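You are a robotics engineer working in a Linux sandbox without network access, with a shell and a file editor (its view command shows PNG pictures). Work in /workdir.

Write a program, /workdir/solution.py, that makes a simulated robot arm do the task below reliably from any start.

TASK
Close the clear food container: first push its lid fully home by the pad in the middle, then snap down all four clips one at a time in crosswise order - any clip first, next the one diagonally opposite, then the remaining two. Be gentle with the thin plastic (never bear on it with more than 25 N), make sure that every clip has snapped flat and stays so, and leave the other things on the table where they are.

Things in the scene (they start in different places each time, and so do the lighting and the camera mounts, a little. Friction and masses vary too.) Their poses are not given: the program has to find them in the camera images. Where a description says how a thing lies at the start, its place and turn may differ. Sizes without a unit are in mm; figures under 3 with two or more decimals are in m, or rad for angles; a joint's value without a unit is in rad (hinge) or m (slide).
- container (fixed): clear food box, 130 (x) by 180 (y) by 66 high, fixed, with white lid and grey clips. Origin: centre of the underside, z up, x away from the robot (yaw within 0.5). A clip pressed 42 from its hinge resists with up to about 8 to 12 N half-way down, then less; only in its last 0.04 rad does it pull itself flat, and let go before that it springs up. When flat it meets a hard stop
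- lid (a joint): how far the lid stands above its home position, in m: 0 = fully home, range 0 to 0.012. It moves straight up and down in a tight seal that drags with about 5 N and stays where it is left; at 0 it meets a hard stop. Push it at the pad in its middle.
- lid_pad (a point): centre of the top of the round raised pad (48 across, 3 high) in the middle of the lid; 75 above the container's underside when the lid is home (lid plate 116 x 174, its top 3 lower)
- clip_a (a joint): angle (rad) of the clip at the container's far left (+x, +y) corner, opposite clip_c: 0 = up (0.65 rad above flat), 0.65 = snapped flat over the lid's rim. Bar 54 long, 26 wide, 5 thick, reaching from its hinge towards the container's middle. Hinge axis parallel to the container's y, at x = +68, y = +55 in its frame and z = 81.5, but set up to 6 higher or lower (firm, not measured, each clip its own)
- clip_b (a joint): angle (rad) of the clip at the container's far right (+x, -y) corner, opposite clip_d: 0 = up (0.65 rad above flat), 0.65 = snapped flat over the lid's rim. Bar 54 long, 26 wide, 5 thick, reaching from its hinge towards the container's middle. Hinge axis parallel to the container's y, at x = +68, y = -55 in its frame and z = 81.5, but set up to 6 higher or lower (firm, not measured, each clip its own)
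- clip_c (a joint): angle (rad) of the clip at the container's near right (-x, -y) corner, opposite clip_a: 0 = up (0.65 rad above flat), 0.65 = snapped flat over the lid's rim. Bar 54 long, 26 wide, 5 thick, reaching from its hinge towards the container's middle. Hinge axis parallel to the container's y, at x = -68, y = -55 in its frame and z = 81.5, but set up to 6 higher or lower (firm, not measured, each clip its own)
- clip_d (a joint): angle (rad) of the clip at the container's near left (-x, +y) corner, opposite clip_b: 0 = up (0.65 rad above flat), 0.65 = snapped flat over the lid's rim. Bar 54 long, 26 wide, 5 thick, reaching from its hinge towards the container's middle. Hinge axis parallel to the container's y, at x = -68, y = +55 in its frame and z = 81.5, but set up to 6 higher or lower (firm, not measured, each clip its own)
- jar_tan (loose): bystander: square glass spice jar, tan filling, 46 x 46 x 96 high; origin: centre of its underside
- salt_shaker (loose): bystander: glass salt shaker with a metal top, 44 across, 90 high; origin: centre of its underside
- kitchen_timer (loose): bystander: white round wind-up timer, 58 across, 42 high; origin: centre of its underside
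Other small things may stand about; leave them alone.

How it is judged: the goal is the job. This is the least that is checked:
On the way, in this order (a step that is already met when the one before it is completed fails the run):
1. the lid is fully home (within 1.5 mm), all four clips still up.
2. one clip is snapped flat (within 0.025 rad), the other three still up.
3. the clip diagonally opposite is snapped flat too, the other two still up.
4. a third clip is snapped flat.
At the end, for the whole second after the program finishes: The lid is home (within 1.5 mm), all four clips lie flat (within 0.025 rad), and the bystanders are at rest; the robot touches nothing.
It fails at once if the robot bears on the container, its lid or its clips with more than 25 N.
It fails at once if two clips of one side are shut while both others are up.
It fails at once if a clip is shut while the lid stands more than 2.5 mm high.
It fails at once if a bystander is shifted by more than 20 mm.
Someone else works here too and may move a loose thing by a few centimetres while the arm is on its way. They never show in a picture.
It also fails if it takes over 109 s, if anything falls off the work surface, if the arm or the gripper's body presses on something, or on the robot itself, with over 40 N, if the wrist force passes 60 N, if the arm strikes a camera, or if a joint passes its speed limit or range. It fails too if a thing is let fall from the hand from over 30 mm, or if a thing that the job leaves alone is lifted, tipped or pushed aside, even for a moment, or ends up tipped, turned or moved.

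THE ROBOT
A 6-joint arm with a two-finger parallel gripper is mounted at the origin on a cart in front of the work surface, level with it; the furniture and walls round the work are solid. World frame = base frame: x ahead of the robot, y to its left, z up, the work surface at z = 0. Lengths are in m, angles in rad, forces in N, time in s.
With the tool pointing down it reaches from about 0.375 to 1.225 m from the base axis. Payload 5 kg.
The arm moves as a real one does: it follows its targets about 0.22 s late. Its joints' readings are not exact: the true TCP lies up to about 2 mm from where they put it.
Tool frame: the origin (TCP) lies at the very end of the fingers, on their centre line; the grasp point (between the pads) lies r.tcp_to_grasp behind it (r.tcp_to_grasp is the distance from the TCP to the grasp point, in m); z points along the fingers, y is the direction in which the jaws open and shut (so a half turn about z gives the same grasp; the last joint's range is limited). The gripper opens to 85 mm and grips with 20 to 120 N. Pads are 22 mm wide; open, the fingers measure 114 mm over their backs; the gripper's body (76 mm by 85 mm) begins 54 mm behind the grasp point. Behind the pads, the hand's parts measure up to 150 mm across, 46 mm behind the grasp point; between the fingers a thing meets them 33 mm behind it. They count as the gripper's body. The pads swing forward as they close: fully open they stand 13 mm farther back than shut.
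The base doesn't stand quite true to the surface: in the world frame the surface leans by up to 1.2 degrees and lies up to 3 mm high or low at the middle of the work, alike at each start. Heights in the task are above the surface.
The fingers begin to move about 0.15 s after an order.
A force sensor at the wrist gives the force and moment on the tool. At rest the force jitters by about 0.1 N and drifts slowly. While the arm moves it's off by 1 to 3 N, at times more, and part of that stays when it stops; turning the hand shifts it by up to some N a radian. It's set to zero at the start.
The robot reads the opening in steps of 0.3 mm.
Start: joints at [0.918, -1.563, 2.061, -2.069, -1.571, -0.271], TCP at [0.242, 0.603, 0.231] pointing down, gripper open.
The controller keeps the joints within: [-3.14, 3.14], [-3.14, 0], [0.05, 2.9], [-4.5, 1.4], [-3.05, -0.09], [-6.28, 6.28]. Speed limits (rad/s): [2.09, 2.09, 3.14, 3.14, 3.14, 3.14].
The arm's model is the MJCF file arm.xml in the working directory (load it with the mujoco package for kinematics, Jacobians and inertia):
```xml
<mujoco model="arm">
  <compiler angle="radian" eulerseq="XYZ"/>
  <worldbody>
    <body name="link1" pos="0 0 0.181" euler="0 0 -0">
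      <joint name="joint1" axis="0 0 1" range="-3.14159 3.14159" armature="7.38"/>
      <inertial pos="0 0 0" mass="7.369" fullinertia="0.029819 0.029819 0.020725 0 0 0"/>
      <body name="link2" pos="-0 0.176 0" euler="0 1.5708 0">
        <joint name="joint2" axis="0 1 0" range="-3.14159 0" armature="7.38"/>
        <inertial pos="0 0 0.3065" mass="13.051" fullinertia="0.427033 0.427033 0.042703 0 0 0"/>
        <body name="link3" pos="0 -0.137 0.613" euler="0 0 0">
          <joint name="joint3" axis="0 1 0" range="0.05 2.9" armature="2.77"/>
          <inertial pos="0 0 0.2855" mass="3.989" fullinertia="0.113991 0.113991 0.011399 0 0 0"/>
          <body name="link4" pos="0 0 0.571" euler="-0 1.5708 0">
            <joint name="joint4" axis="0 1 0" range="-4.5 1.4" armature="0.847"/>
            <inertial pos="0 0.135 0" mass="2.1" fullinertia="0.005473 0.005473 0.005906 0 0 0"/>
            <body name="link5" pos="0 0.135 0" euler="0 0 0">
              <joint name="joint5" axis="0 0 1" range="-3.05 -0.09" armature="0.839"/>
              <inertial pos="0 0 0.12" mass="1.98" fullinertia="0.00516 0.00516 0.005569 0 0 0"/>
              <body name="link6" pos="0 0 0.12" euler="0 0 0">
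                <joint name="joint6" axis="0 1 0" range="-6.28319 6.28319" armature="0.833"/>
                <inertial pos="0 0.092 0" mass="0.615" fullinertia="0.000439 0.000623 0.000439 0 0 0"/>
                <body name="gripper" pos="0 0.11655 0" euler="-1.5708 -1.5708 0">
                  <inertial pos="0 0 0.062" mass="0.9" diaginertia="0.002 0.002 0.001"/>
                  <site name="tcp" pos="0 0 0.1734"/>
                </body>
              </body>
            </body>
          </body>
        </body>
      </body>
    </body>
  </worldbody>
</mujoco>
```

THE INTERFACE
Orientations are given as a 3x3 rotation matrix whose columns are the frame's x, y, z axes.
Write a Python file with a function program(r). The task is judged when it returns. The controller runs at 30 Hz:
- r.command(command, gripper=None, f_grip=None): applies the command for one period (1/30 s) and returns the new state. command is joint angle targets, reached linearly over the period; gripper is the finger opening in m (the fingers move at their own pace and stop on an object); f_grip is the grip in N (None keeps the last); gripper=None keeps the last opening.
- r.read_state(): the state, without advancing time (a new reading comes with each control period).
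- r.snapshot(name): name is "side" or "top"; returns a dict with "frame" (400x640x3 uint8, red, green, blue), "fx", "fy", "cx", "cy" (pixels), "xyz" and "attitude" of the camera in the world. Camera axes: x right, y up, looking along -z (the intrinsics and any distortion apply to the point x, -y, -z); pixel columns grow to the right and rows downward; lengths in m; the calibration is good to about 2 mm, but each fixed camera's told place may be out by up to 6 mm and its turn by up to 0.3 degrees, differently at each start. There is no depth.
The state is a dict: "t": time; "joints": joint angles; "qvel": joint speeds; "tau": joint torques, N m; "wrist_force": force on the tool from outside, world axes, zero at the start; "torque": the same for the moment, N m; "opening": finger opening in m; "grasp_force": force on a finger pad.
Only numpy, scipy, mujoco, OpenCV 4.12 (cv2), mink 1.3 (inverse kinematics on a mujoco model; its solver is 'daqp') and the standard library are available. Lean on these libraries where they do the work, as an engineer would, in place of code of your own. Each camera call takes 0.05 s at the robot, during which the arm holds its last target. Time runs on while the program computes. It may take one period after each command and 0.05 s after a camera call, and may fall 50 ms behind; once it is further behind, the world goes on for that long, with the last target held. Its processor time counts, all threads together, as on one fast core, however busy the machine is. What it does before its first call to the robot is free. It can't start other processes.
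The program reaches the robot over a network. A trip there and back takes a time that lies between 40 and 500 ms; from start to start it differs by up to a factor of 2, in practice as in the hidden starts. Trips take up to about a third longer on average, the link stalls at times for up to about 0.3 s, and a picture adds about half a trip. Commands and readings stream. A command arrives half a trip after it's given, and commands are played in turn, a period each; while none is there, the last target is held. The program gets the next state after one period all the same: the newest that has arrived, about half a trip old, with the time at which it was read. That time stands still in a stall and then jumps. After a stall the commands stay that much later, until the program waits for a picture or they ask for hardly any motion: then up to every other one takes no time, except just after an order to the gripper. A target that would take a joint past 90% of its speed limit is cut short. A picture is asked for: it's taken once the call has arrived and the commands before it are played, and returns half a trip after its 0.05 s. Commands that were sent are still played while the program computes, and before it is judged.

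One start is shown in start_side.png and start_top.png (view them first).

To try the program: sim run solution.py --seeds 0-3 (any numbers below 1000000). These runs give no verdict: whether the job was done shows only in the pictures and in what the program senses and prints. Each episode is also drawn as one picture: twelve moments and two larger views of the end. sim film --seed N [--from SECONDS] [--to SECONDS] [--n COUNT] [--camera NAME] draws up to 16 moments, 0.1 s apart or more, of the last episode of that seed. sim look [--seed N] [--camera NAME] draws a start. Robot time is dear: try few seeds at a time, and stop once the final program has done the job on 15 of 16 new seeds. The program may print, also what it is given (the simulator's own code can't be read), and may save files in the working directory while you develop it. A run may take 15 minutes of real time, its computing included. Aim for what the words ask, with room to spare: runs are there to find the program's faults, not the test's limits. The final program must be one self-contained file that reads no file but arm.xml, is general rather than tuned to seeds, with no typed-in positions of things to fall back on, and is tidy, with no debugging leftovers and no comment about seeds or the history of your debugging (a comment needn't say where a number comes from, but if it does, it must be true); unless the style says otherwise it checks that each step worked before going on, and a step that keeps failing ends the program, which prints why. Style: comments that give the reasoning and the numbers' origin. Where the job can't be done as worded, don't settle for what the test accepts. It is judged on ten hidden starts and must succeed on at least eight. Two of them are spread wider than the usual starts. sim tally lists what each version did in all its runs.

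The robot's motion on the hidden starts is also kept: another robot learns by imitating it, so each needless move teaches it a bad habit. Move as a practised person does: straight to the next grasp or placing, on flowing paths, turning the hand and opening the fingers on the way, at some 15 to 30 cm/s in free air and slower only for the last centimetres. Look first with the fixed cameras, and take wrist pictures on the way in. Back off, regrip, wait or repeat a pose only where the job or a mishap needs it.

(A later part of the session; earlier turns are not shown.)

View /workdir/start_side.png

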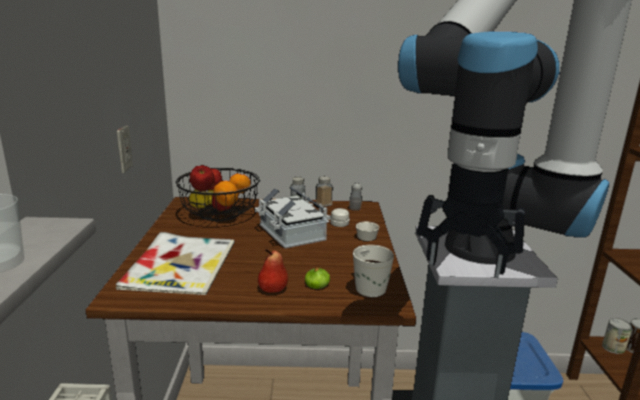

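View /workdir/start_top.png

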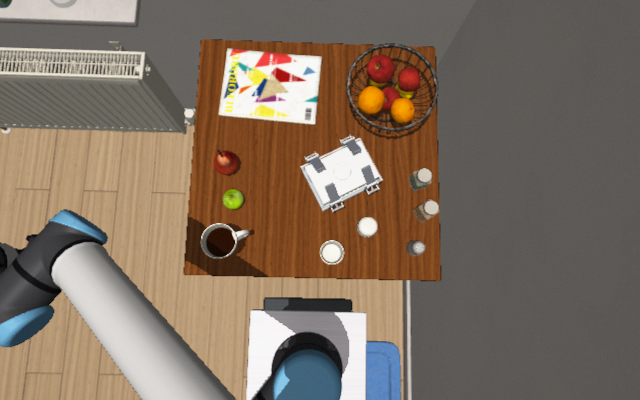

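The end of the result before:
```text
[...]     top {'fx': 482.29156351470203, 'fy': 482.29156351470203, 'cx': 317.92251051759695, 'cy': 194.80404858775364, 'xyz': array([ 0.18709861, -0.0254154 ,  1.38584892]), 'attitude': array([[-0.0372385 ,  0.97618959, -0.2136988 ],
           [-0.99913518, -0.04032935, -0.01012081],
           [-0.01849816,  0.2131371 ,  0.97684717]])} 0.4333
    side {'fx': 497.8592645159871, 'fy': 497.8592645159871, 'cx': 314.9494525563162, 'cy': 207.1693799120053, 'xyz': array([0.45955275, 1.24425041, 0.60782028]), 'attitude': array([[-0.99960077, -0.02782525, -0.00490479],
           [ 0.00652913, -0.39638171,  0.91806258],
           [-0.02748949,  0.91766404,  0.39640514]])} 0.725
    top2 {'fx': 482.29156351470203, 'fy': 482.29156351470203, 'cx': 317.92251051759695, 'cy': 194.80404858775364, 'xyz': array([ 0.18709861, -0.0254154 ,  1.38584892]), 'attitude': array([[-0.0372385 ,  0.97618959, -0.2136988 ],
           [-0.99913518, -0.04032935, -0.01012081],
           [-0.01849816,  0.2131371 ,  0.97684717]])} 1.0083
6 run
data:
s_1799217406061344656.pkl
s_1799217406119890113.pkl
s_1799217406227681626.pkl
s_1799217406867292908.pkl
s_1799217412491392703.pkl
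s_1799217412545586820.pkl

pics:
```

```bash
cd /workdir; cat > view.py <<'E'
import pickle,glob,cv2,numpy as np
def proj(c,P):
    p=(np.atleast_2d(P)-c['xyz'])@c['attitude']
    return np.c_[c['cx']+c['fx']*p[:,0]/-p[:,2], c['cy']+c['fy']*p[:,1]/p[:,2]]
T=[];S=[];F=[]
for f in sorted(glob.glob('data/s_*.pkl')):
    d=pickle.load(open(f,'rb'))
    F.append(d['top']['frame'][...,::-1])
    for n,L in(('top',T),('side',S)):
        u,v=proj(d[n],[.56,-.08,.06])[0].astype(int)
        L.append(cv2.resize(d[n]['frame'][v-65:v+65,u-70:u+70,::-1],None,fx=4.5,fy=4.5,interpolation=cv2.INTER_CUBIC))
for n,L in(('t',T),('s',S),('f',F)):
    cv2.imwrite(f'm_{n}.png',np.vstack([np.hstack(L[:3]),np.hstack(L[3:6])]))
E
python view.py
```

View /workdir/m_t.png

View /workdir/m_s.png

View /workdir/m_f.png

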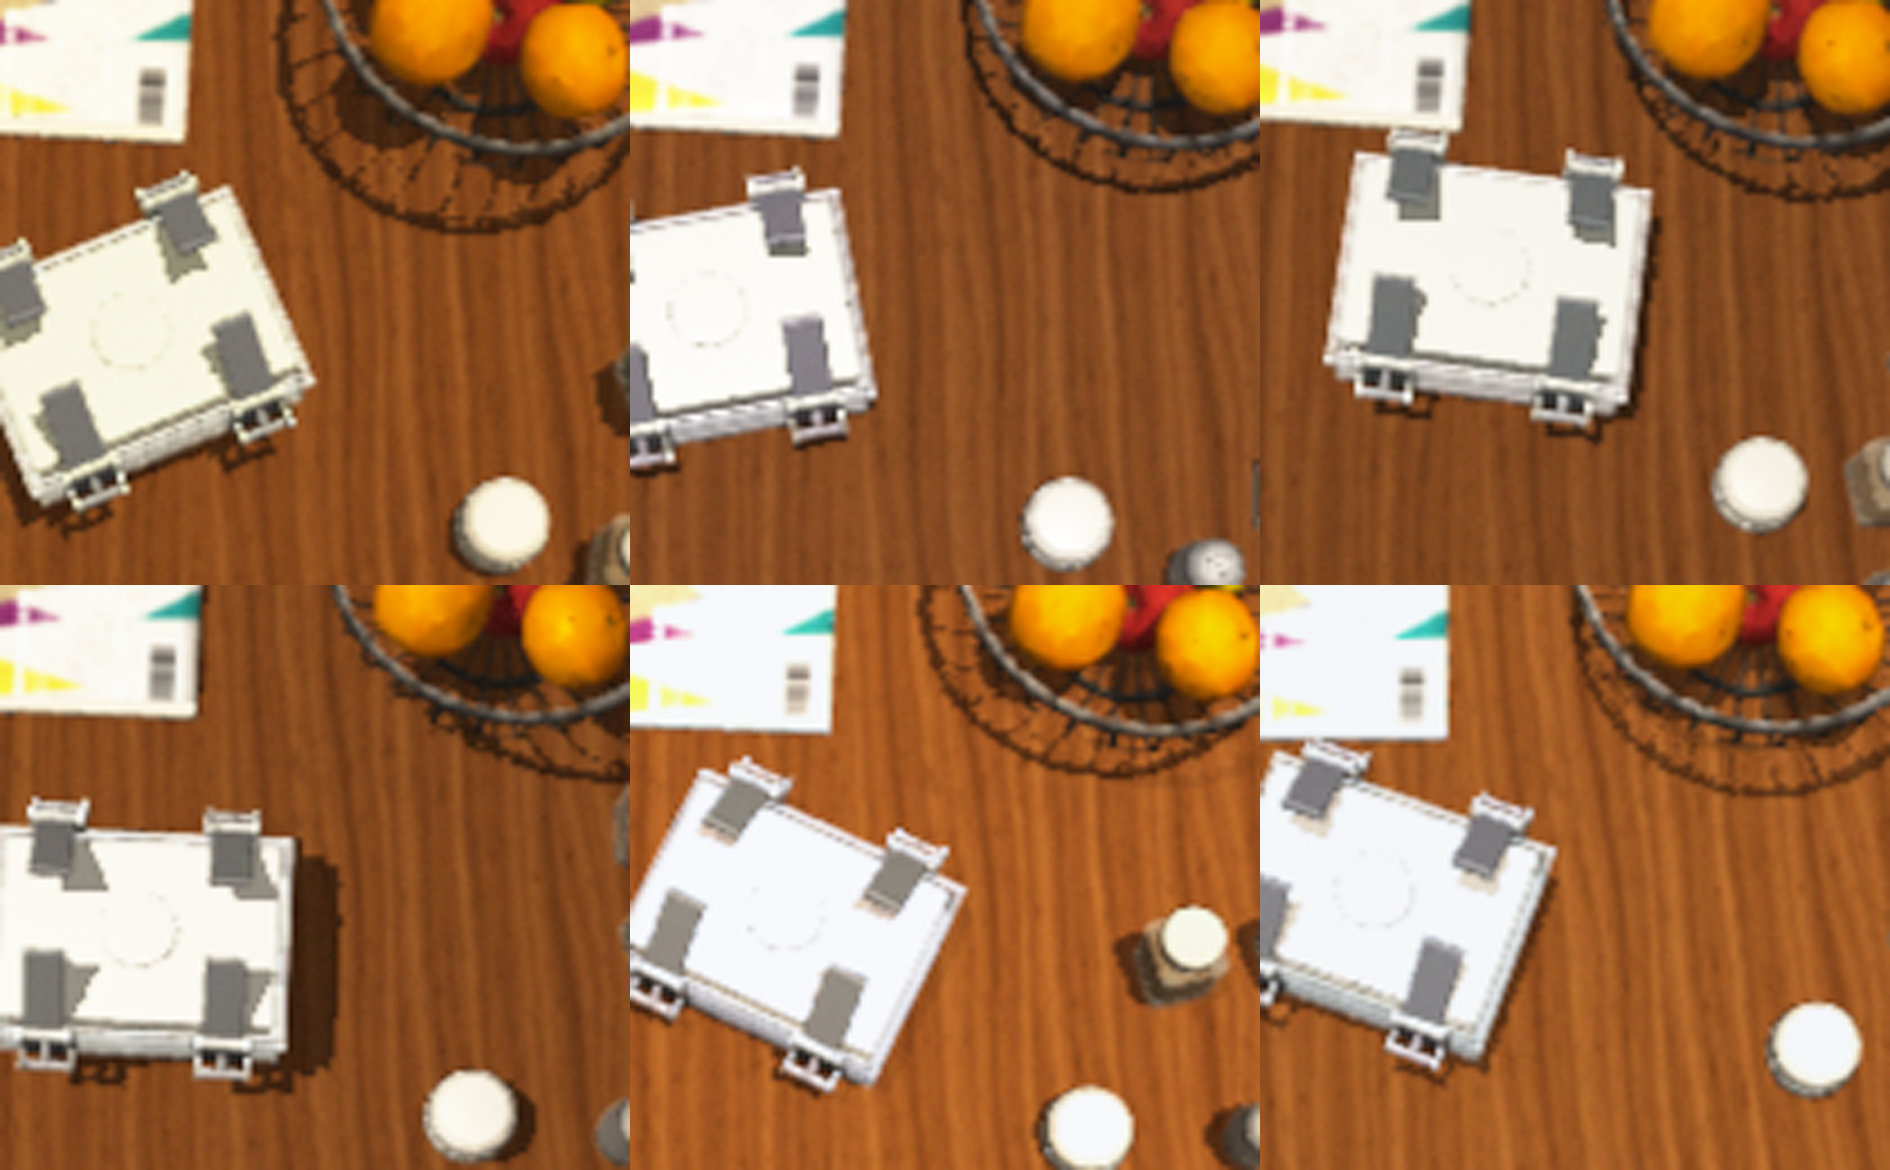

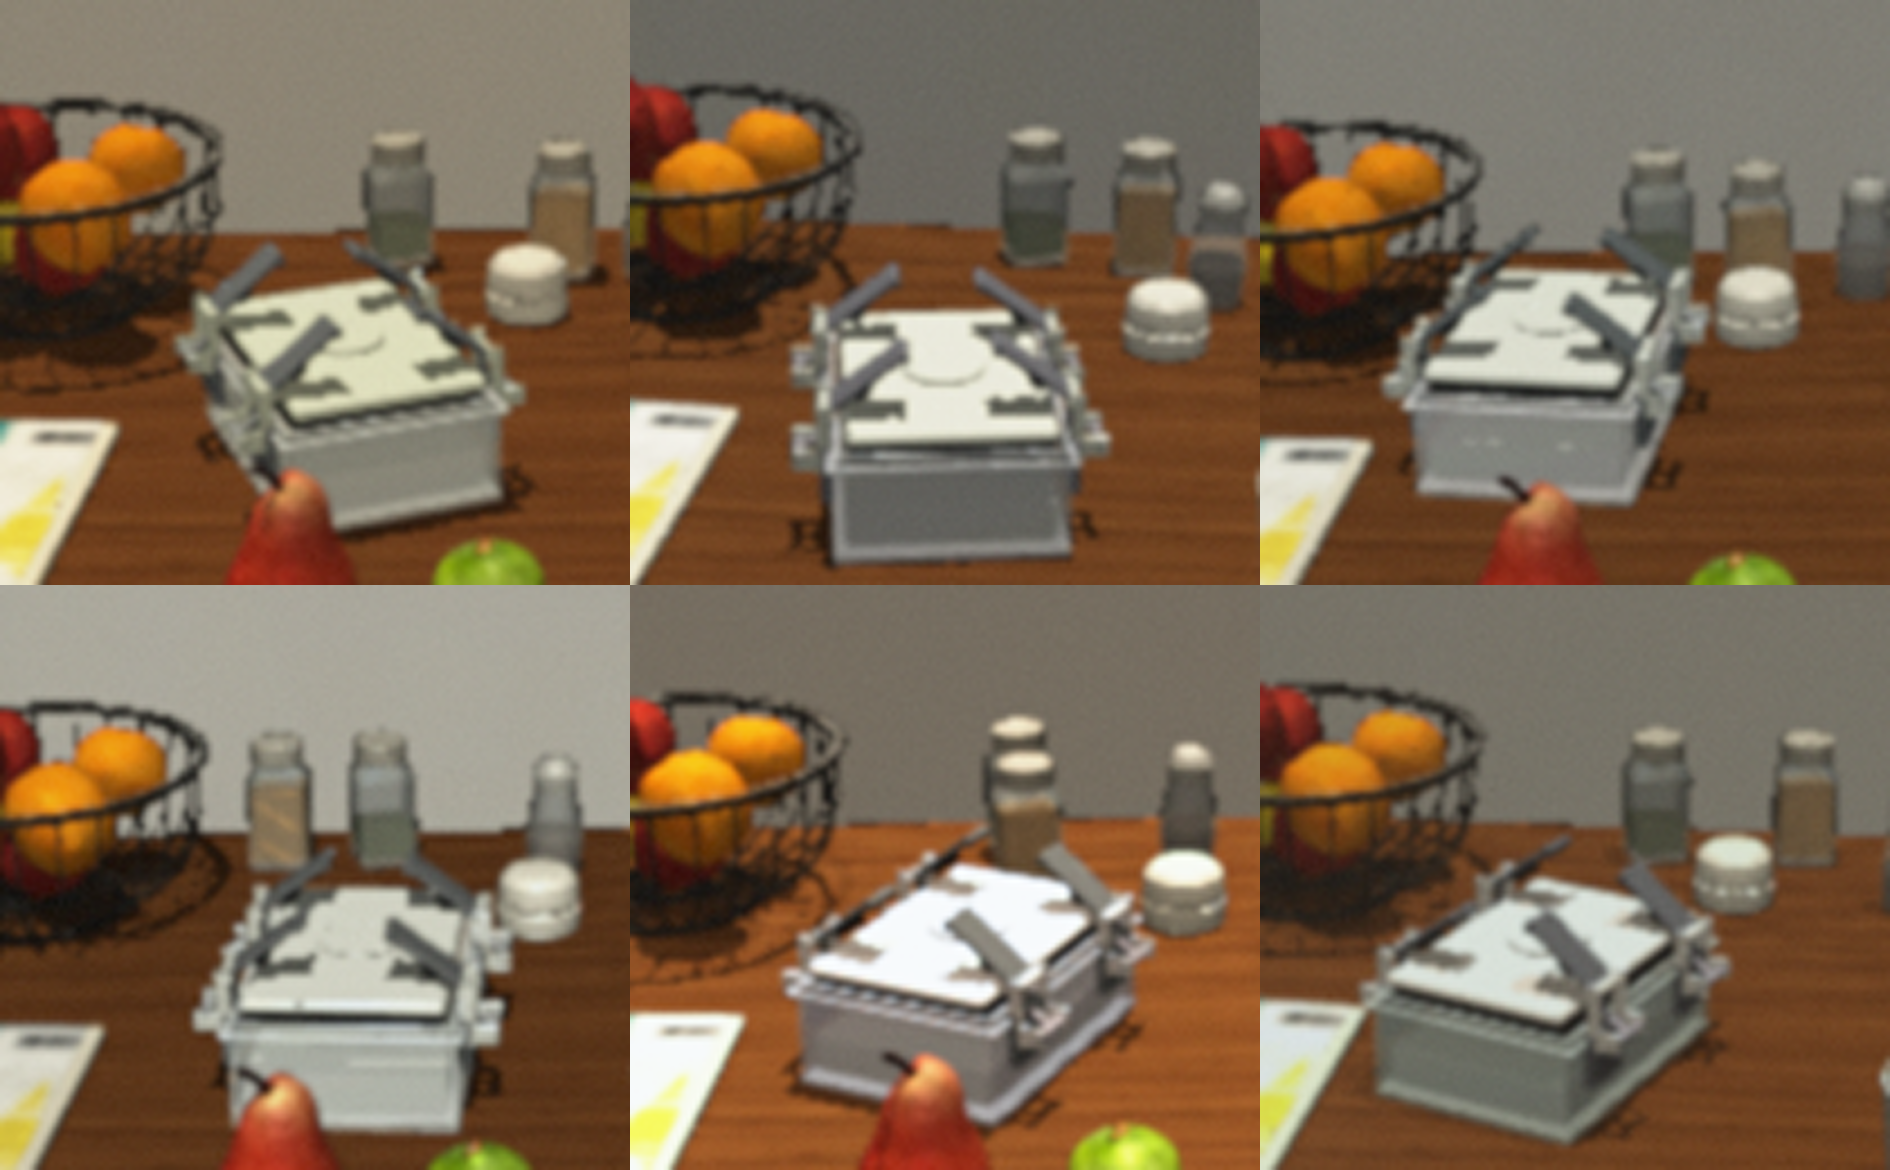

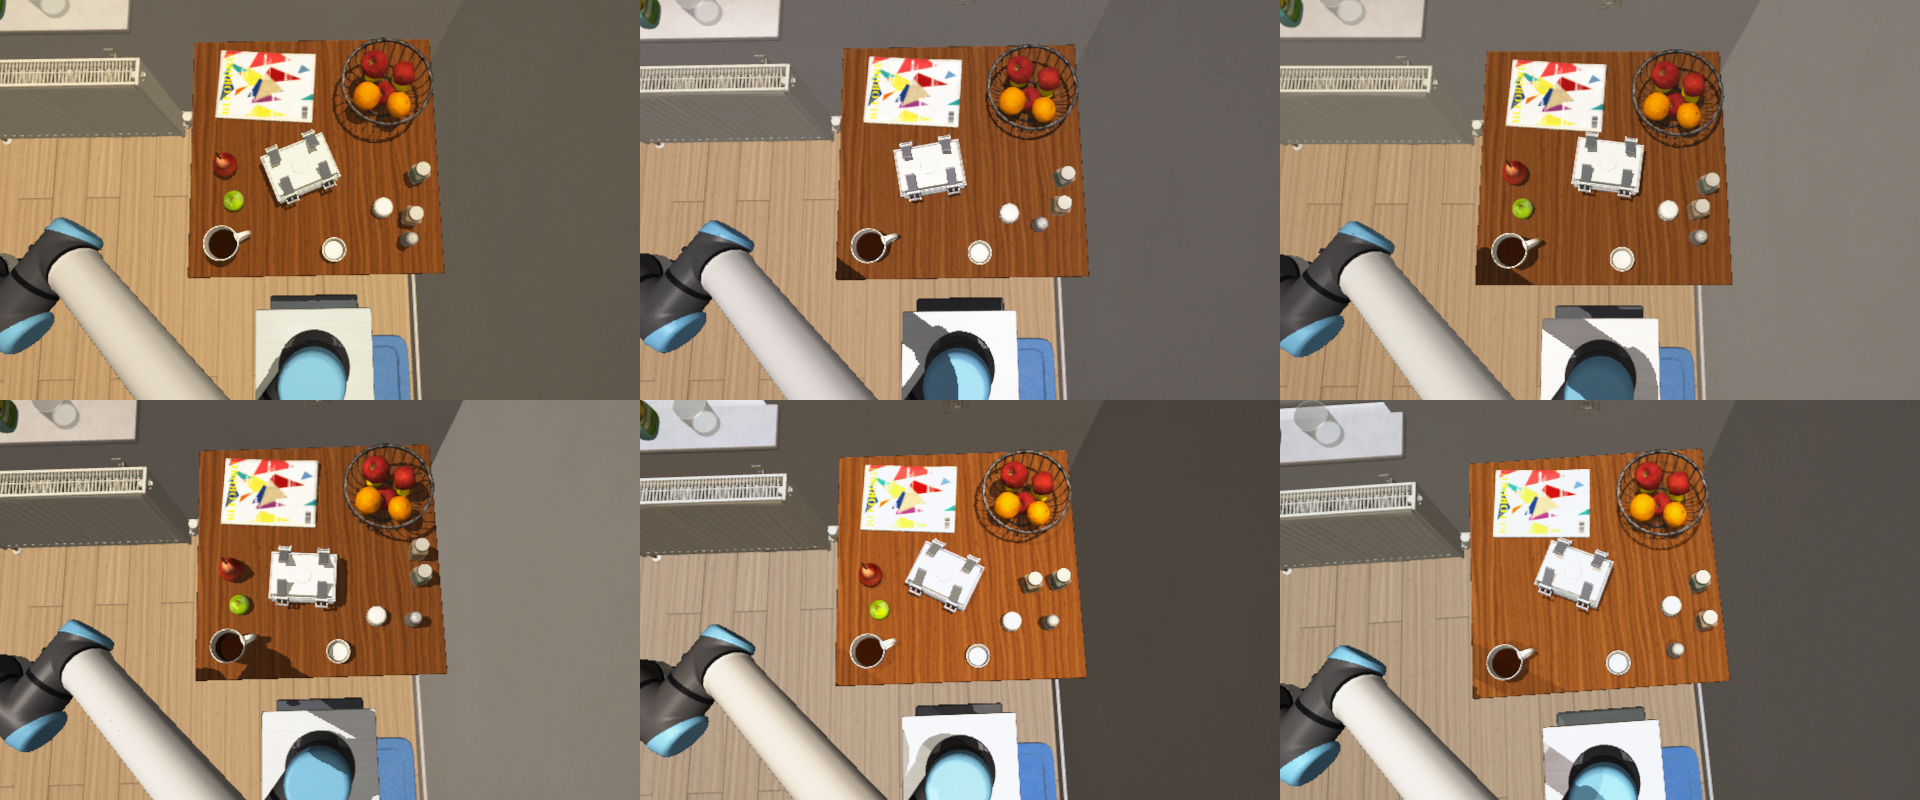

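```bash
cd /workdir; cat > rect.py <<'E'
import pickle,glob,cv2,numpy as np
def proj(c,P):
    p=(np.atleast_2d(P)-c['xyz'])@c['attitude']
    return np.c_[c['cx']+c['fx']*p[:,0]/-p[:,2], c['cy']+c['fy']*p[:,1]/p[:,2]]
def rect(c,z,x0,x1,y0,y1,s):
    X,Y=np.meshgrid(np.arange(x1,x0,-s),np.arange(y1,y0,-s),indexing='ij')
    uv=proj(c,np.c_[X.ravel(),Y.ravel(),np.full(X.size,z)]).reshape(*X.shape,2).astype('f4')
    return cv2.remap(c['frame'],uv[...,0],uv[...,1],cv2.INTER_CUBIC)
if __name__=='__main__':
  L=[];ref=None
  for f in sorted(glob.glob('data/s_*.pkl')):
    d=pickle.load(open(f,'rb'))
    L.append(rect(d['top'],.08,.42,.72,-.13,.17,.0005)[...,::-1])
    a=rect(d['top'],0,.2,1.0,-.4,.4,.001)
    m=(a[...,0].astype('f4')-a[...,2])/(a.sum(2)+10.)
    g=cv2.GaussianBlur(np.log(a[...,0].astype('f4')+5),(0,0),1.5);g-=cv2.GaussianBlur(g,(0,0),6)
    if ref is None: ref=g; cv2.imwrite('r0.png',a[...,::-1])
    o=[]
    for (i,j) in((660,250),(660,650),(150,200),(450,60)):
        R=cv2.matchTemplate(g[i-20:i+100,j-20:j+100],ref[i:i+80,j:j+80],cv2.TM_CCOEFF_NORMED)
        o.append((np.array(np.unravel_index(R.argmax(),R.shape))-20).tolist()+[round(float(R.max()),2)])
    print(o)
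  cv2.imwrite('m_t.png',np.vstack([np.hstack(L[:3]),np.hstack(L[3:6])]))
E
python rect.py
```

View /workdir/m_t.png

```text
[[0, 0, 1.0], [0, 0, 1.0], [0, 0, 1.0], [0, 0, 1.0]]
[[-4, 12, 0.98], [-5, 14, 0.52], [-4, 11, 0.99], [-1, 12, 0.64]]
[[-8, 7, 0.97], [-9, 8, 0.54], [-9, 8, 0.99], [-11, 7, 0.75]]
[[9, 5, 0.39], [-9, 7, 0.53], [-12, 5, 0.99], [-12, 4, 0.72]]
[[-3, 7, 0.97], [-2, 7, 0.53], [-2, 9, 0.99], [-7, 9, 0.86]]
[[1, 6, 0.95], [3, 5, 0.53], [3, 8, 0.99], [4, 7, 0.64]]
```

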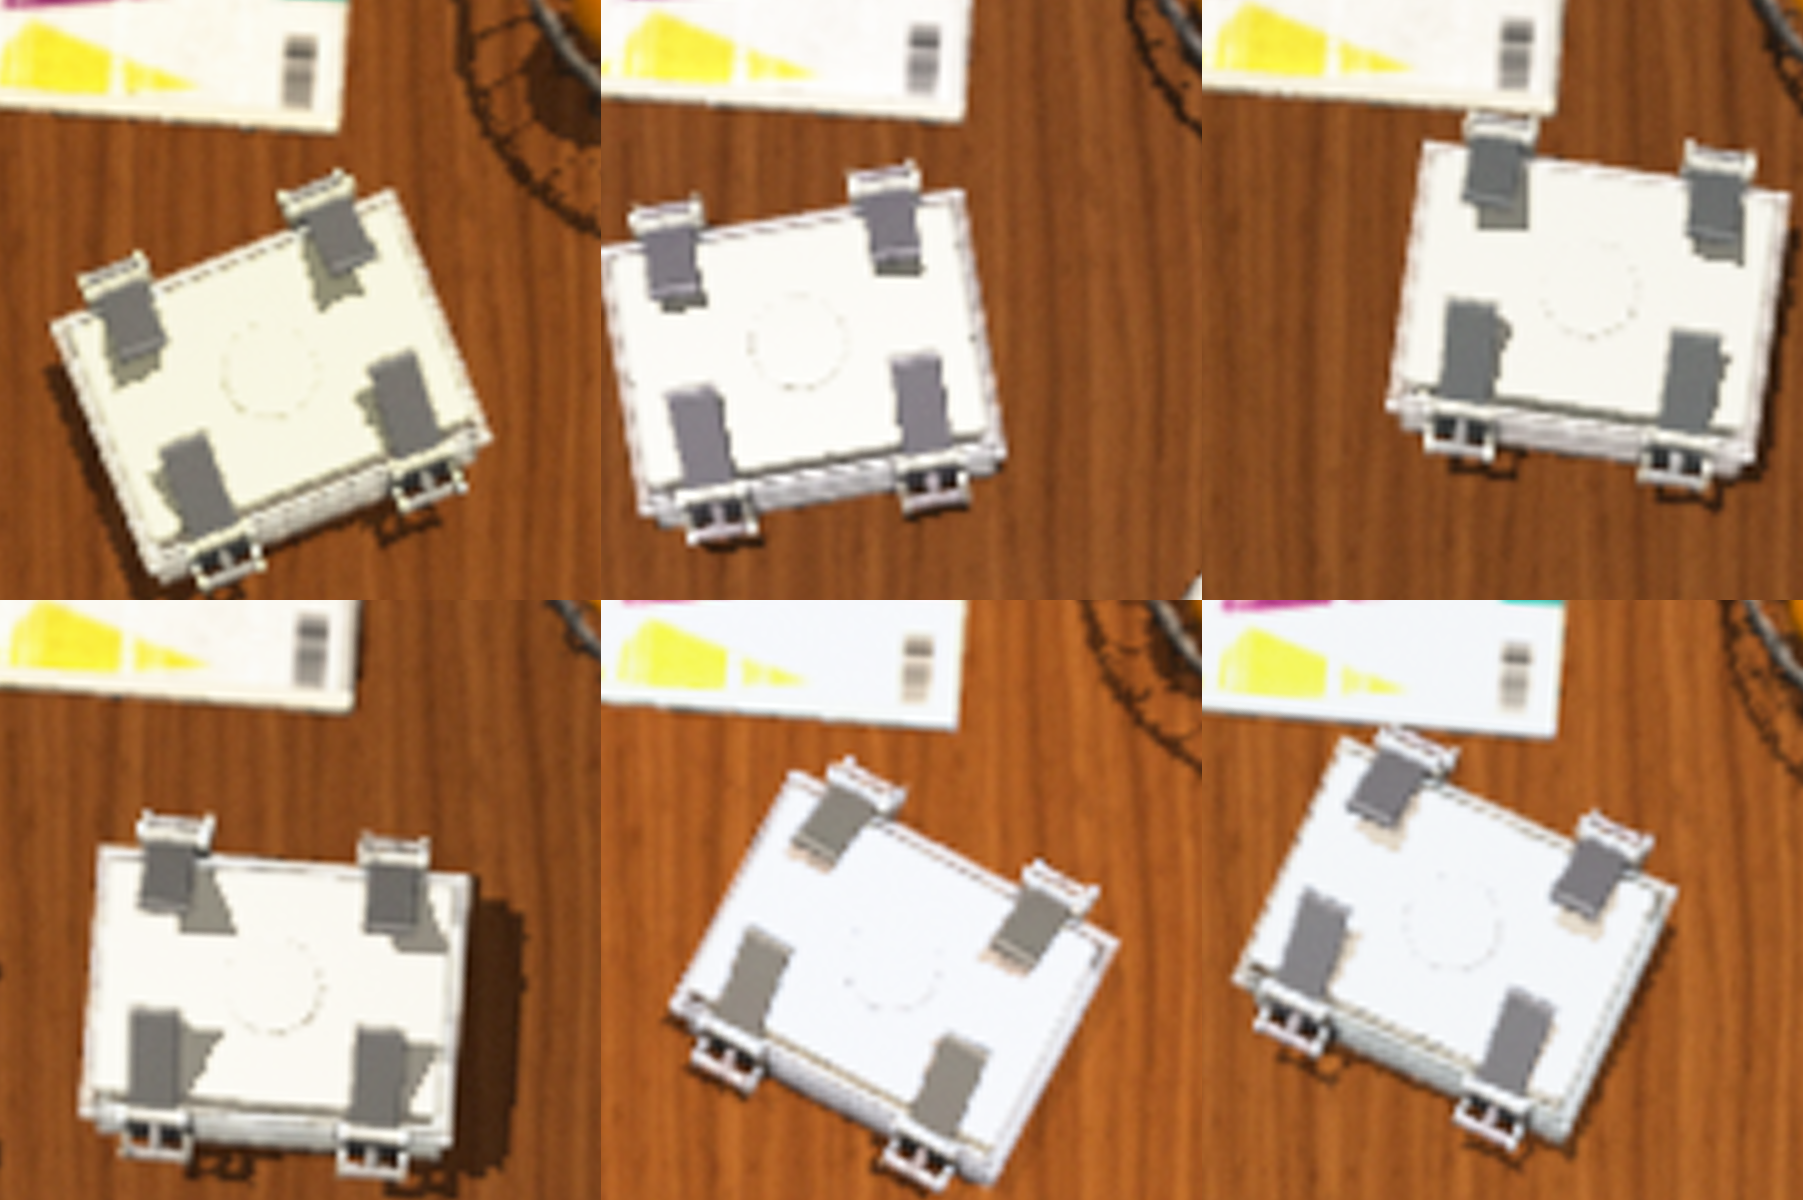

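```bash
cd /workdir; cat > vis.py <<'E'
import itertools
import cv2
import numpy as np
from scipy.optimize import least_squares

BODY = np.array([0.065, 0.090, 0.066])
RIM = np.array([0.068, 0.093])
LID = np.array([0.058, 0.087])
HINGE = np.array([0.068, 0.055, 0.0815])
CLIP_LENGTH, CLIP_WIDTH, CLIP_THICK, CLIP_UP = 0.054, 0.026, 0.005, 0.65
CORNERS = [(1, 1), (1, -1), (-1, -1), (-1, 1)]

def rot_z(a):
    c, s = np.cos(a), np.sin(a)
    return np.array([[c, -s, 0], [s, c, 0], [0, 0, 1]])

def to_world(pose, points):
    return np.asarray(points) @ rot_z(pose[3]).T + pose[:3]

def project(cam, points):
    p = (np.asarray(points) - cam["xyz"]) @ cam["attitude"]
    return np.stack([cam["cx"] - cam["fx"] * p[..., 0] / p[..., 2],
                     cam["cy"] + cam["fy"] * p[..., 1] / p[..., 2]], axis=-1)

def sample(image, pixels):
    pixels = pixels.astype(np.float32)
    return cv2.remap(image, pixels[..., 0], pixels[..., 1], cv2.INTER_LINEAR)

def find_roughly(top):
    step = 0.003
    xs, ys = np.arange(0.25, 1.0, step), np.arange(-0.45, 0.45, step)
    grid = np.stack(np.meshgrid(xs, ys, [HINGE[2]], indexing="ij"), axis=-1)[:, :, 0]
    whiteness = sample(top["frame"].min(axis=2).astype(np.float32), project(top, grid))
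    half = 42
    u, v = step * np.mgrid[-half:half + 1, -half:half + 1]
    best = (-1, None)
    for yaw in np.arange(-np.pi / 2, np.pi / 2, 0.06):
        x = np.abs(u * np.cos(yaw) + v * np.sin(yaw))
        y = np.abs(v * np.cos(yaw) - u * np.sin(yaw))
        drawing = ((x < RIM[0]) & (y < RIM[1])).astype(np.float32)
        drawing[(x > 0.022) & (x < HINGE[0]) & (np.abs(y - HINGE[1]) < CLIP_WIDTH / 2)] = 0.3
        near = ((x < RIM[0] + 0.02) & (y < RIM[1] + 0.02)).astype(np.float32)
        score = np.nan_to_num(cv2.matchTemplate(whiteness, drawing, cv2.TM_CCOEFF_NORMED, mask=near), posinf=0)
        i, j = np.unravel_index(score.argmax(), score.shape)
        if score[i, j] > best[0]:
            best = (score[i, j], np.array([xs[i + half], ys[j + half], 0, yaw]))
    return best

def block(xs, ys, zs):
    return np.array(list(itertools.product(xs, ys, zs)))

def outline(cam, pose):
    body = block((-BODY[0], BODY[0]), (-BODY[1], BODY[1]), (0, BODY[2]))
    rim = block((-RIM[0], RIM[0]), (-RIM[1], RIM[1]), (BODY[2] - 0.004, BODY[2]))
    vague = [block((-LID[0], LID[0]), (-LID[1], LID[1]), (BODY[2], 0.084))]
    for sx, sy in CORNERS:
        vague.append(block((0.02, 0.092), (0.032, 0.078), (0.04, 0.12)) * [sx, sy, 1])
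    hull = lambda part: cv2.convexHull(project(cam, to_world(pose, part)).astype(np.float32), returnPoints=False)[:, 0]
    parts = [body, rim] + vague
    rings = [part[hull(part)] for part in parts]
    shapes = [project(cam, to_world(pose, ring)).astype(np.float32) for ring in rings]
    points, normals = [], []
    for k in (0, 1):
        ring, shape = rings[k], shapes[k]
        for i in range(len(ring)):
            d = shape[i] - shape[i - 1]
            length = np.linalg.norm(d)
            normal = np.array([d[1], -d[0]]) / length
            for s in np.arange(2, length - 2, 1.5) / length:
                pixel = shape[i - 1] + s * d
                if all(cv2.pointPolygonTest(o, tuple(map(float, pixel)), False) < 0 for o in shapes if o is not shape):
                    points.append(ring[i - 1] + s * (ring[i] - ring[i - 1])); normals.append(normal)
    return np.array(points), np.array(normals)

def fit_outline(cam, pose, free, reaches, dbg=None):
    frame = cam["frame"].astype(np.float32)
    warmth = frame[..., 0] - frame[..., 2]
    pose = pose.copy()
    for reach in reaches:
        points, normals = outline(cam, pose)
        pixels = project(cam, to_world(pose, points))
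        offsets = np.arange(-reach, reach + 0.1, 0.25)
        line = pixels[:, None] + offsets[:, None] * normals[:, None]
        rise = sample(warmth, line + normals[:, None]) - sample(warmth, line - normals[:, None])
        edges = line[np.arange(len(line)), rise.argmax(axis=1)]
        seen = rise.max(axis=1) > 12
        def misfit(values):
            pose[free] = values
            return ((project(cam, to_world(pose, points)) - edges) * normals).sum(axis=1)[seen]
        fit = least_squares(misfit, pose[free], loss="cauchy", f_scale=reach / 5, x_scale=0.01)
        res = misfit(fit.x)
    if dbg is not None: dbg.update(edges=edges[seen], pix=project(cam, to_world(pose, points)), res=res, pts=points[seen])
    return pose, np.sum(np.abs(res) < 0.8) / len(points)
E
cat > tv.py <<'E'
import pickle,glob,time,sys
from vis import *
np.set_printoptions(precision=4,suppress=True)
L=[]
for f in sorted(glob.glob('data/s_*.pkl')):
    d=pickle.load(open(f,'rb')); t=time.process_time()
    sc,p=find_roughly(d['top']); t1=time.process_time(); D1={};D2={}
    pt,q=fit_outline(d['top'],p,[0,1,3],(5,3,2),D1)
    ps,q2=fit_outline(d['side'],pt,[0,2],(8,4,2),D2)
    print(round(sc,2),p,pt,round(q,2),(ps-pt)*1e3,round(q2,2),round(t1-t,2),round(time.process_time()-t1,2))
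    print('   ',[round(float(np.median(D1['res'][m])),2) for m in (D1['pts'][:,0]>.067,D1['pts'][:,0]<-.064,D1['pts'][:,1]>.089,D1['pts'][:,1]<-.089)])
    for n,D in(('top',D1),('side',D2)):
        u,v=project(d[n],pt[:3]+[0,0,.05]).astype(int)-52
        im=cv2.resize(d[n]['frame'][v:v+104,u:u+104,::-1],None,fx=4.5,fy=4.5,interpolation=cv2.INTER_CUBIC)
        for k,c in(('edges',(0,255,0)),('pix',(255,0,0))):
            for e in D[k]: cv2.circle(im,tuple(((e-[u,v]+.5)*4.5).astype(int).tolist()),1,c,-1)
        L.append(im)
cv2.imwrite('m_t.png',np.vstack([np.hstack(L[i:i+4]) for i in (0,4,8)]))
E
python tv.py
```

View /workdir/m_t.png

```text
0.85 [0.529  0.036  0.     0.4092] [0.5334 0.0354 0.     0.3782] 0.84 [ 2.7084  0.     -4.8921  0.    ] 0.6 0.44 0.03
    [-0.02, -1.35, -0.03, 0.03]
0.86 [0.544  0.069  0.     0.1692] [0.5487 0.0714 0.     0.1626] 0.99 [-0.0274  0.      1.229   0.    ] 0.77 0.43 0.03
    [0.02, -0.03, -0.25, -0.25]
0.84 [ 0.568  -0.024   0.     -0.1308] [ 0.5739 -0.0233  0.     -0.1396] 0.73 [ -2.7112   0.     -11.3757   0.    ] 0.73 0.44 0.03
    [-0.22, -0.26, -0.24, -1.98]
0.84 [ 0.523   0.033   0.     -0.0708] [ 0.5264  0.0336  0.     -0.0788] 0.87 [  5.3144   0.     -10.7785   0.    ] 0.52 0.45 0.03
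    [-0.18, -0.57, -0.2, -0.28]
0.85 [ 0.532   0.024   0.     -0.4908] [ 0.5376  0.025   0.     -0.4839] 1.0 [ 3.3045  0.     -4.4995  0.    ] 0.56 0.44 0.03
    [-0.02, 0.02, 0.02, 0.23]
0.82 [ 0.553   0.045   0.     -0.4308] [ 0.5568  0.0451  0.     -0.4334] 1.0 [ 8.3709  0.     -6.1376  0.    ] 0.83 0.44 0.03
    [-0.05, -0.0, 0.25, 0.25]
```

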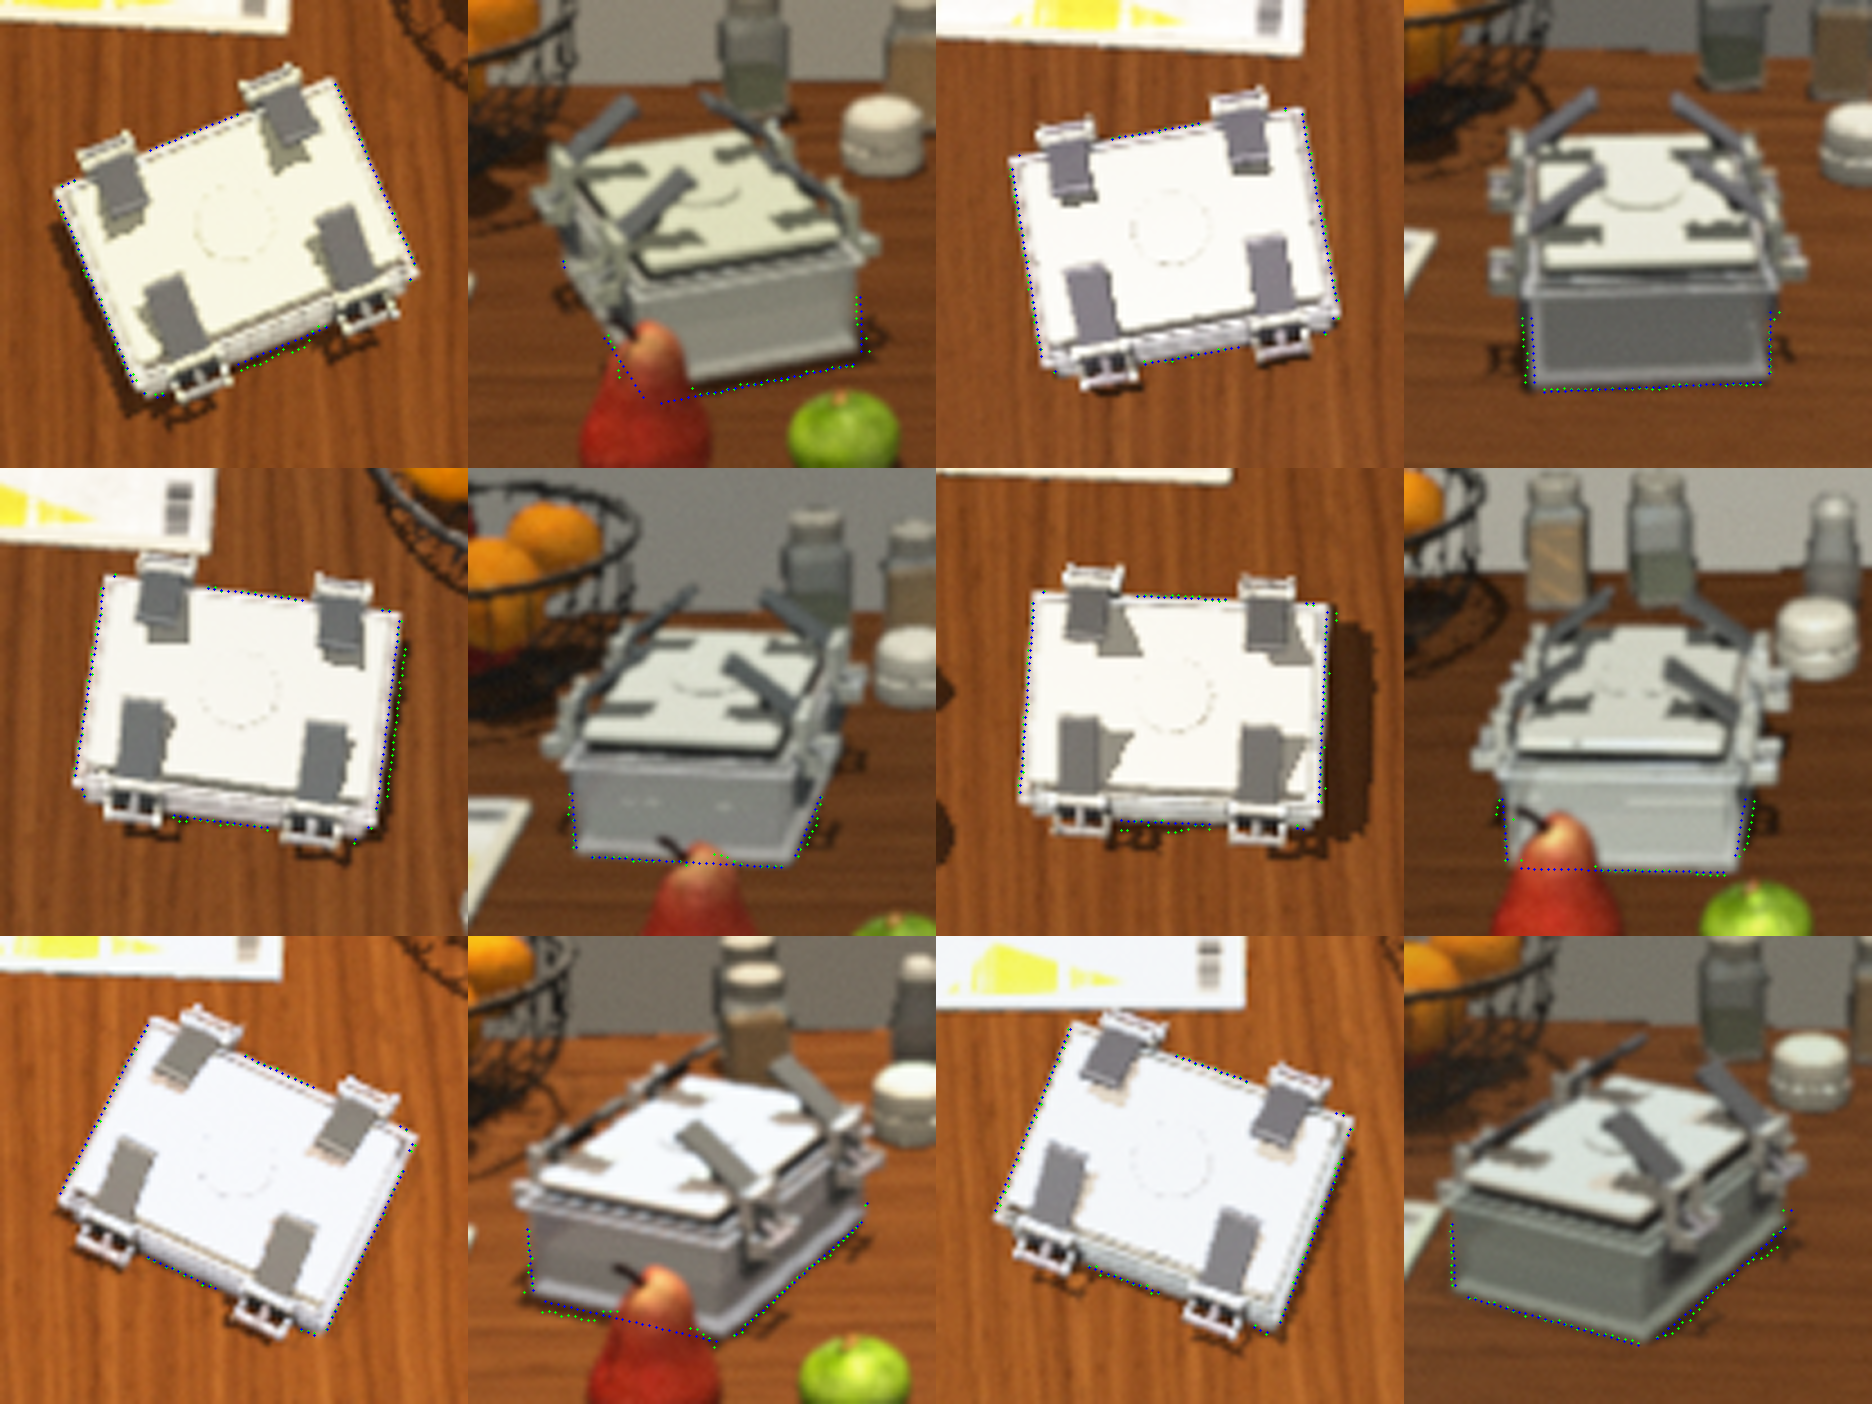

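```bash
cd /workdir; python - <<'E'
s=open('vis.py').read()
s=s.replace("warmth = frame[..., 0] - frame[..., 2]","warmth = -np.clip(frame[..., 2] - 0.45 * frame[..., 0], 0, 60)")
s=s.replace("""            pose[free] = values
            return ((project(cam, to_world(pose, points)) - edges) * normals).sum(axis=1)[seen]
        fit = least_squares(misfit, pose[free], loss""","""            pose[free] = values[1:]
            gaps = ((project(cam, to_world(pose, points)) - edges) * normals).sum(axis=1)
            return np.append(gaps[seen] + values[0], values[0])
        fit = least_squares(misfit, np.append(0, pose[free]), loss""").replace("x_scale=0.01)","x_scale='jac')").replace("res = misfit(fit.x)","res = misfit(fit.x)[:-1]")
open('vis.py','w').write(s)
E
python tv.py
cat > probe_tail.py <<'E'

import mujoco, pickle, time
from scipy.spatial.transform import Rotation as Ro
M=mujoco.MjModel.from_xml_path('arm.xml'); D=mujoco.MjData(M)
def fk(q):
    D.qpos[:]=q; mujoco.mj_kinematics(M,D); mujoco.mj_comPos(M,D); return D.site_xpos[0].copy(), D.site_xmat[0].reshape(3,3).copy()
def ik(q,p,R):
    q=q.copy();J=np.zeros((6,6))
    for _ in range(3):
        a,b=fk(q); mujoco.mj_jacSite(M,D,J[:3],J[3:],0)
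        q+=np.linalg.solve(J,np.r_[p-a,Ro.from_matrix(R@b.T).as_rotvec()])
    return q
def program(r):
    top=r.snapshot('top'); side=r.snapshot('side')
    _,p=find_roughly(top); pt,_=fit_outline(top,p,[0,1,3],(5,3,2)); ps,_=fit_outline(side,pt,[0,2],(8,4,2))
    pose=pt.copy(); pose[0]=(pt[0]+ps[0])/2; print(pt,ps)
    S=dict(q=r.read_state()['joints'].copy()); S['p'],R0=fk(S['q']); print(R0)
    y0=np.arctan2(R0[1,0],R0[0,0]); y1=y0+(pose[3]-y0+np.pi/2)%np.pi-np.pi/2; S['y']=y0
    log=[];pics=[]
    def step(p,tag):
        S['p']=p.copy(); S['q']=ik(S['q'],p,rot_z(S['y'])@np.diag([1,-1,-1.]))
        s=r.command(S['q'],gripper=0.0,f_grip=60)
        log.append(np.r_[tag,s['t'],p,fk(s['joints'])[0],s['wrist_force'],s['torque'],s['opening'],s['tau']]); return s['wrist_force']
    def move(p,T,y=None,tag=0):
        a=S['p'];ya=S['y'];n=int(T*30)
        for i in range(1,n+1):
            u=i/n;u=u**3*(10-15*u+6*u*u)
            if y is not None:S['y']=ya+u*(y-ya)
            f=step(a+u*(p-a),tag)
        return f
    W=lambda *a: to_world(pose,a)
    move(W(0,0,.17),3.5,y1); move(W(0,0,.095),1.2); f0=move(S['p'],1)
    while S['p'][2]>.065:
        if (step(S['p']-[0,0,.002/30],1)-f0)[2]>10:break
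    move(S['p'],1.5,tag=2); pics.append(r.snapshot('side')); pics.append(r.snapshot('top'))
    move(W(0,0,.14),1.2)
    for k,(sx,sy) in enumerate([(1,1),(-1,-1)]):
        move(W(sx*.028,sy*.055,.14),1.2); move(W(sx*.028,sy*.055,.126),.6); f0=move(S['p'],1)
        z=.126
        while z>.07:
            z-=(.005 if z>.098 else .0015)/30
            th=np.arcsin(np.clip((z-.084)/.054,0,np.sin(.65)))
            if (step(W(sx*(.028-.054*(np.cos(th)-np.cos(.65))),sy*.055,z),3+k)-f0)[2]>(15 if z>.094 else 11):break
        move(S['p'],1.5,tag=2); pics.append(r.snapshot('side'))
        move(S['p']*[1,1,0]+[0,0,.14],1.5,tag=5)
    move(S['p'],1); pics.append(r.snapshot('side'))
    pickle.dump(dict(log=np.array(log),pics=pics,pose=pose,top=top,side=side),open('data/p_%d.pkl'%(pose[0]*1e5),'wb'))
E
cat vis.py probe_tail.py > probe.py; sim run probe.py --seeds 0-1; ls data pics
```

```text
0.85 [0.529  0.036  0.     0.4092] [0.5341 0.0359 0.     0.3772] 0.99 [4.3759 0.     2.1738 0.    ] 0.73 0.41 0.03
    [0.22, 0.2, -0.06, -0.29]
0.86 [0.544  0.069  0.     0.1692] [0.5492 0.0715 0.     0.165 ] 0.98 [2.1762 0.     4.049  0.    ] 0.94 0.42 0.03
    [0.35, 0.17, -0.12, -0.13]
0.84 [ 0.568  -0.024   0.     -0.1308] [ 0.5745 -0.0237  0.     -0.1415] 0.97 [ -3.7391   0.     -10.4095   0.    ] 0.83 0.42 0.03
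    [0.25, 0.36, -0.27, -0.22]
0.84 [ 0.523   0.033   0.     -0.0708] [ 0.5264  0.0332  0.     -0.0826] 0.99 [ 3.0439  0.     -9.7553  0.    ] 0.76 0.41 0.03
    [0.34, 0.5, -0.3, -0.31]
0.85 [ 0.532   0.024   0.     -0.4908] [ 0.5382  0.0247  0.     -0.4848] 1.0 [ 1.927   0.     -2.4165  0.    ] 0.8 0.42 0.03
    [-0.07, 0.08, -0.11, -0.09]
0.82 [ 0.553   0.045   0.     -0.4308] [ 0.5576  0.0451  0.     -0.4304] 1.0 [ 8.9732  0.     -4.076   0.    ] 0.98 0.43 0.03
    [0.08, 0.05, 0.04, 0.06]
seed 0: ran (54.19 s, 0.43 s of it while the program computed)
  peaks (forces smoothed over 0.04 s; joint_speed as a share of its limit): {'wrist_N': 32.62, 'joint_speed': 0.37}
  printed:
    [ 0.57451726 -0.02365336  0.         -0.14145753] [ 0.57077813 -0.02365336 -0.01040954 -0.14145753]
    [[ 3.72590065e-01  9.27996035e-01  5.33034221e-05]
     [ 9.27996033e-01 -3.72590068e-01  6.39855639e-05]
     [ 7.92386752e-05  2.56249788e-05 -9.99999997e-01]]
seed 1: ran (59.87 s, 0.42 s of it while the program computed)
  peaks (forces smoothed over 0.04 s; joint_speed as a share of its limit): {'wrist_N': 31.26, 'joint_speed': 0.34}
  printed:
    [0.53408688 0.03594169 0.         0.37719012] [0.5384628  0.03594169 0.00217381 0.37719012]
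    [[ 3.72584744e-01  9.27998170e-01  6.95380406e-05]
     [ 9.27998168e-01 -3.72584749e-01  6.54283572e-05]
     [ 8.66262091e-05  4.01535666e-05 -9.99999995e-01]]
seed 0 drawn, picture: /workdir/pics/film_8_0.png
seed 1 drawn, picture: /workdir/pics/film_8_1.png
2 run
data:
p_53627.pkl
p_57264.pkl
s_1799217406061344656.pkl
s_1799217406119890113.pkl
s_1799217406227681626.pkl
s_1799217406867292908.pkl
s_1799217412491392703.pkl
s_1799217412545586820.pkl

pics:
film_8_0.png
film_8_1.png
```

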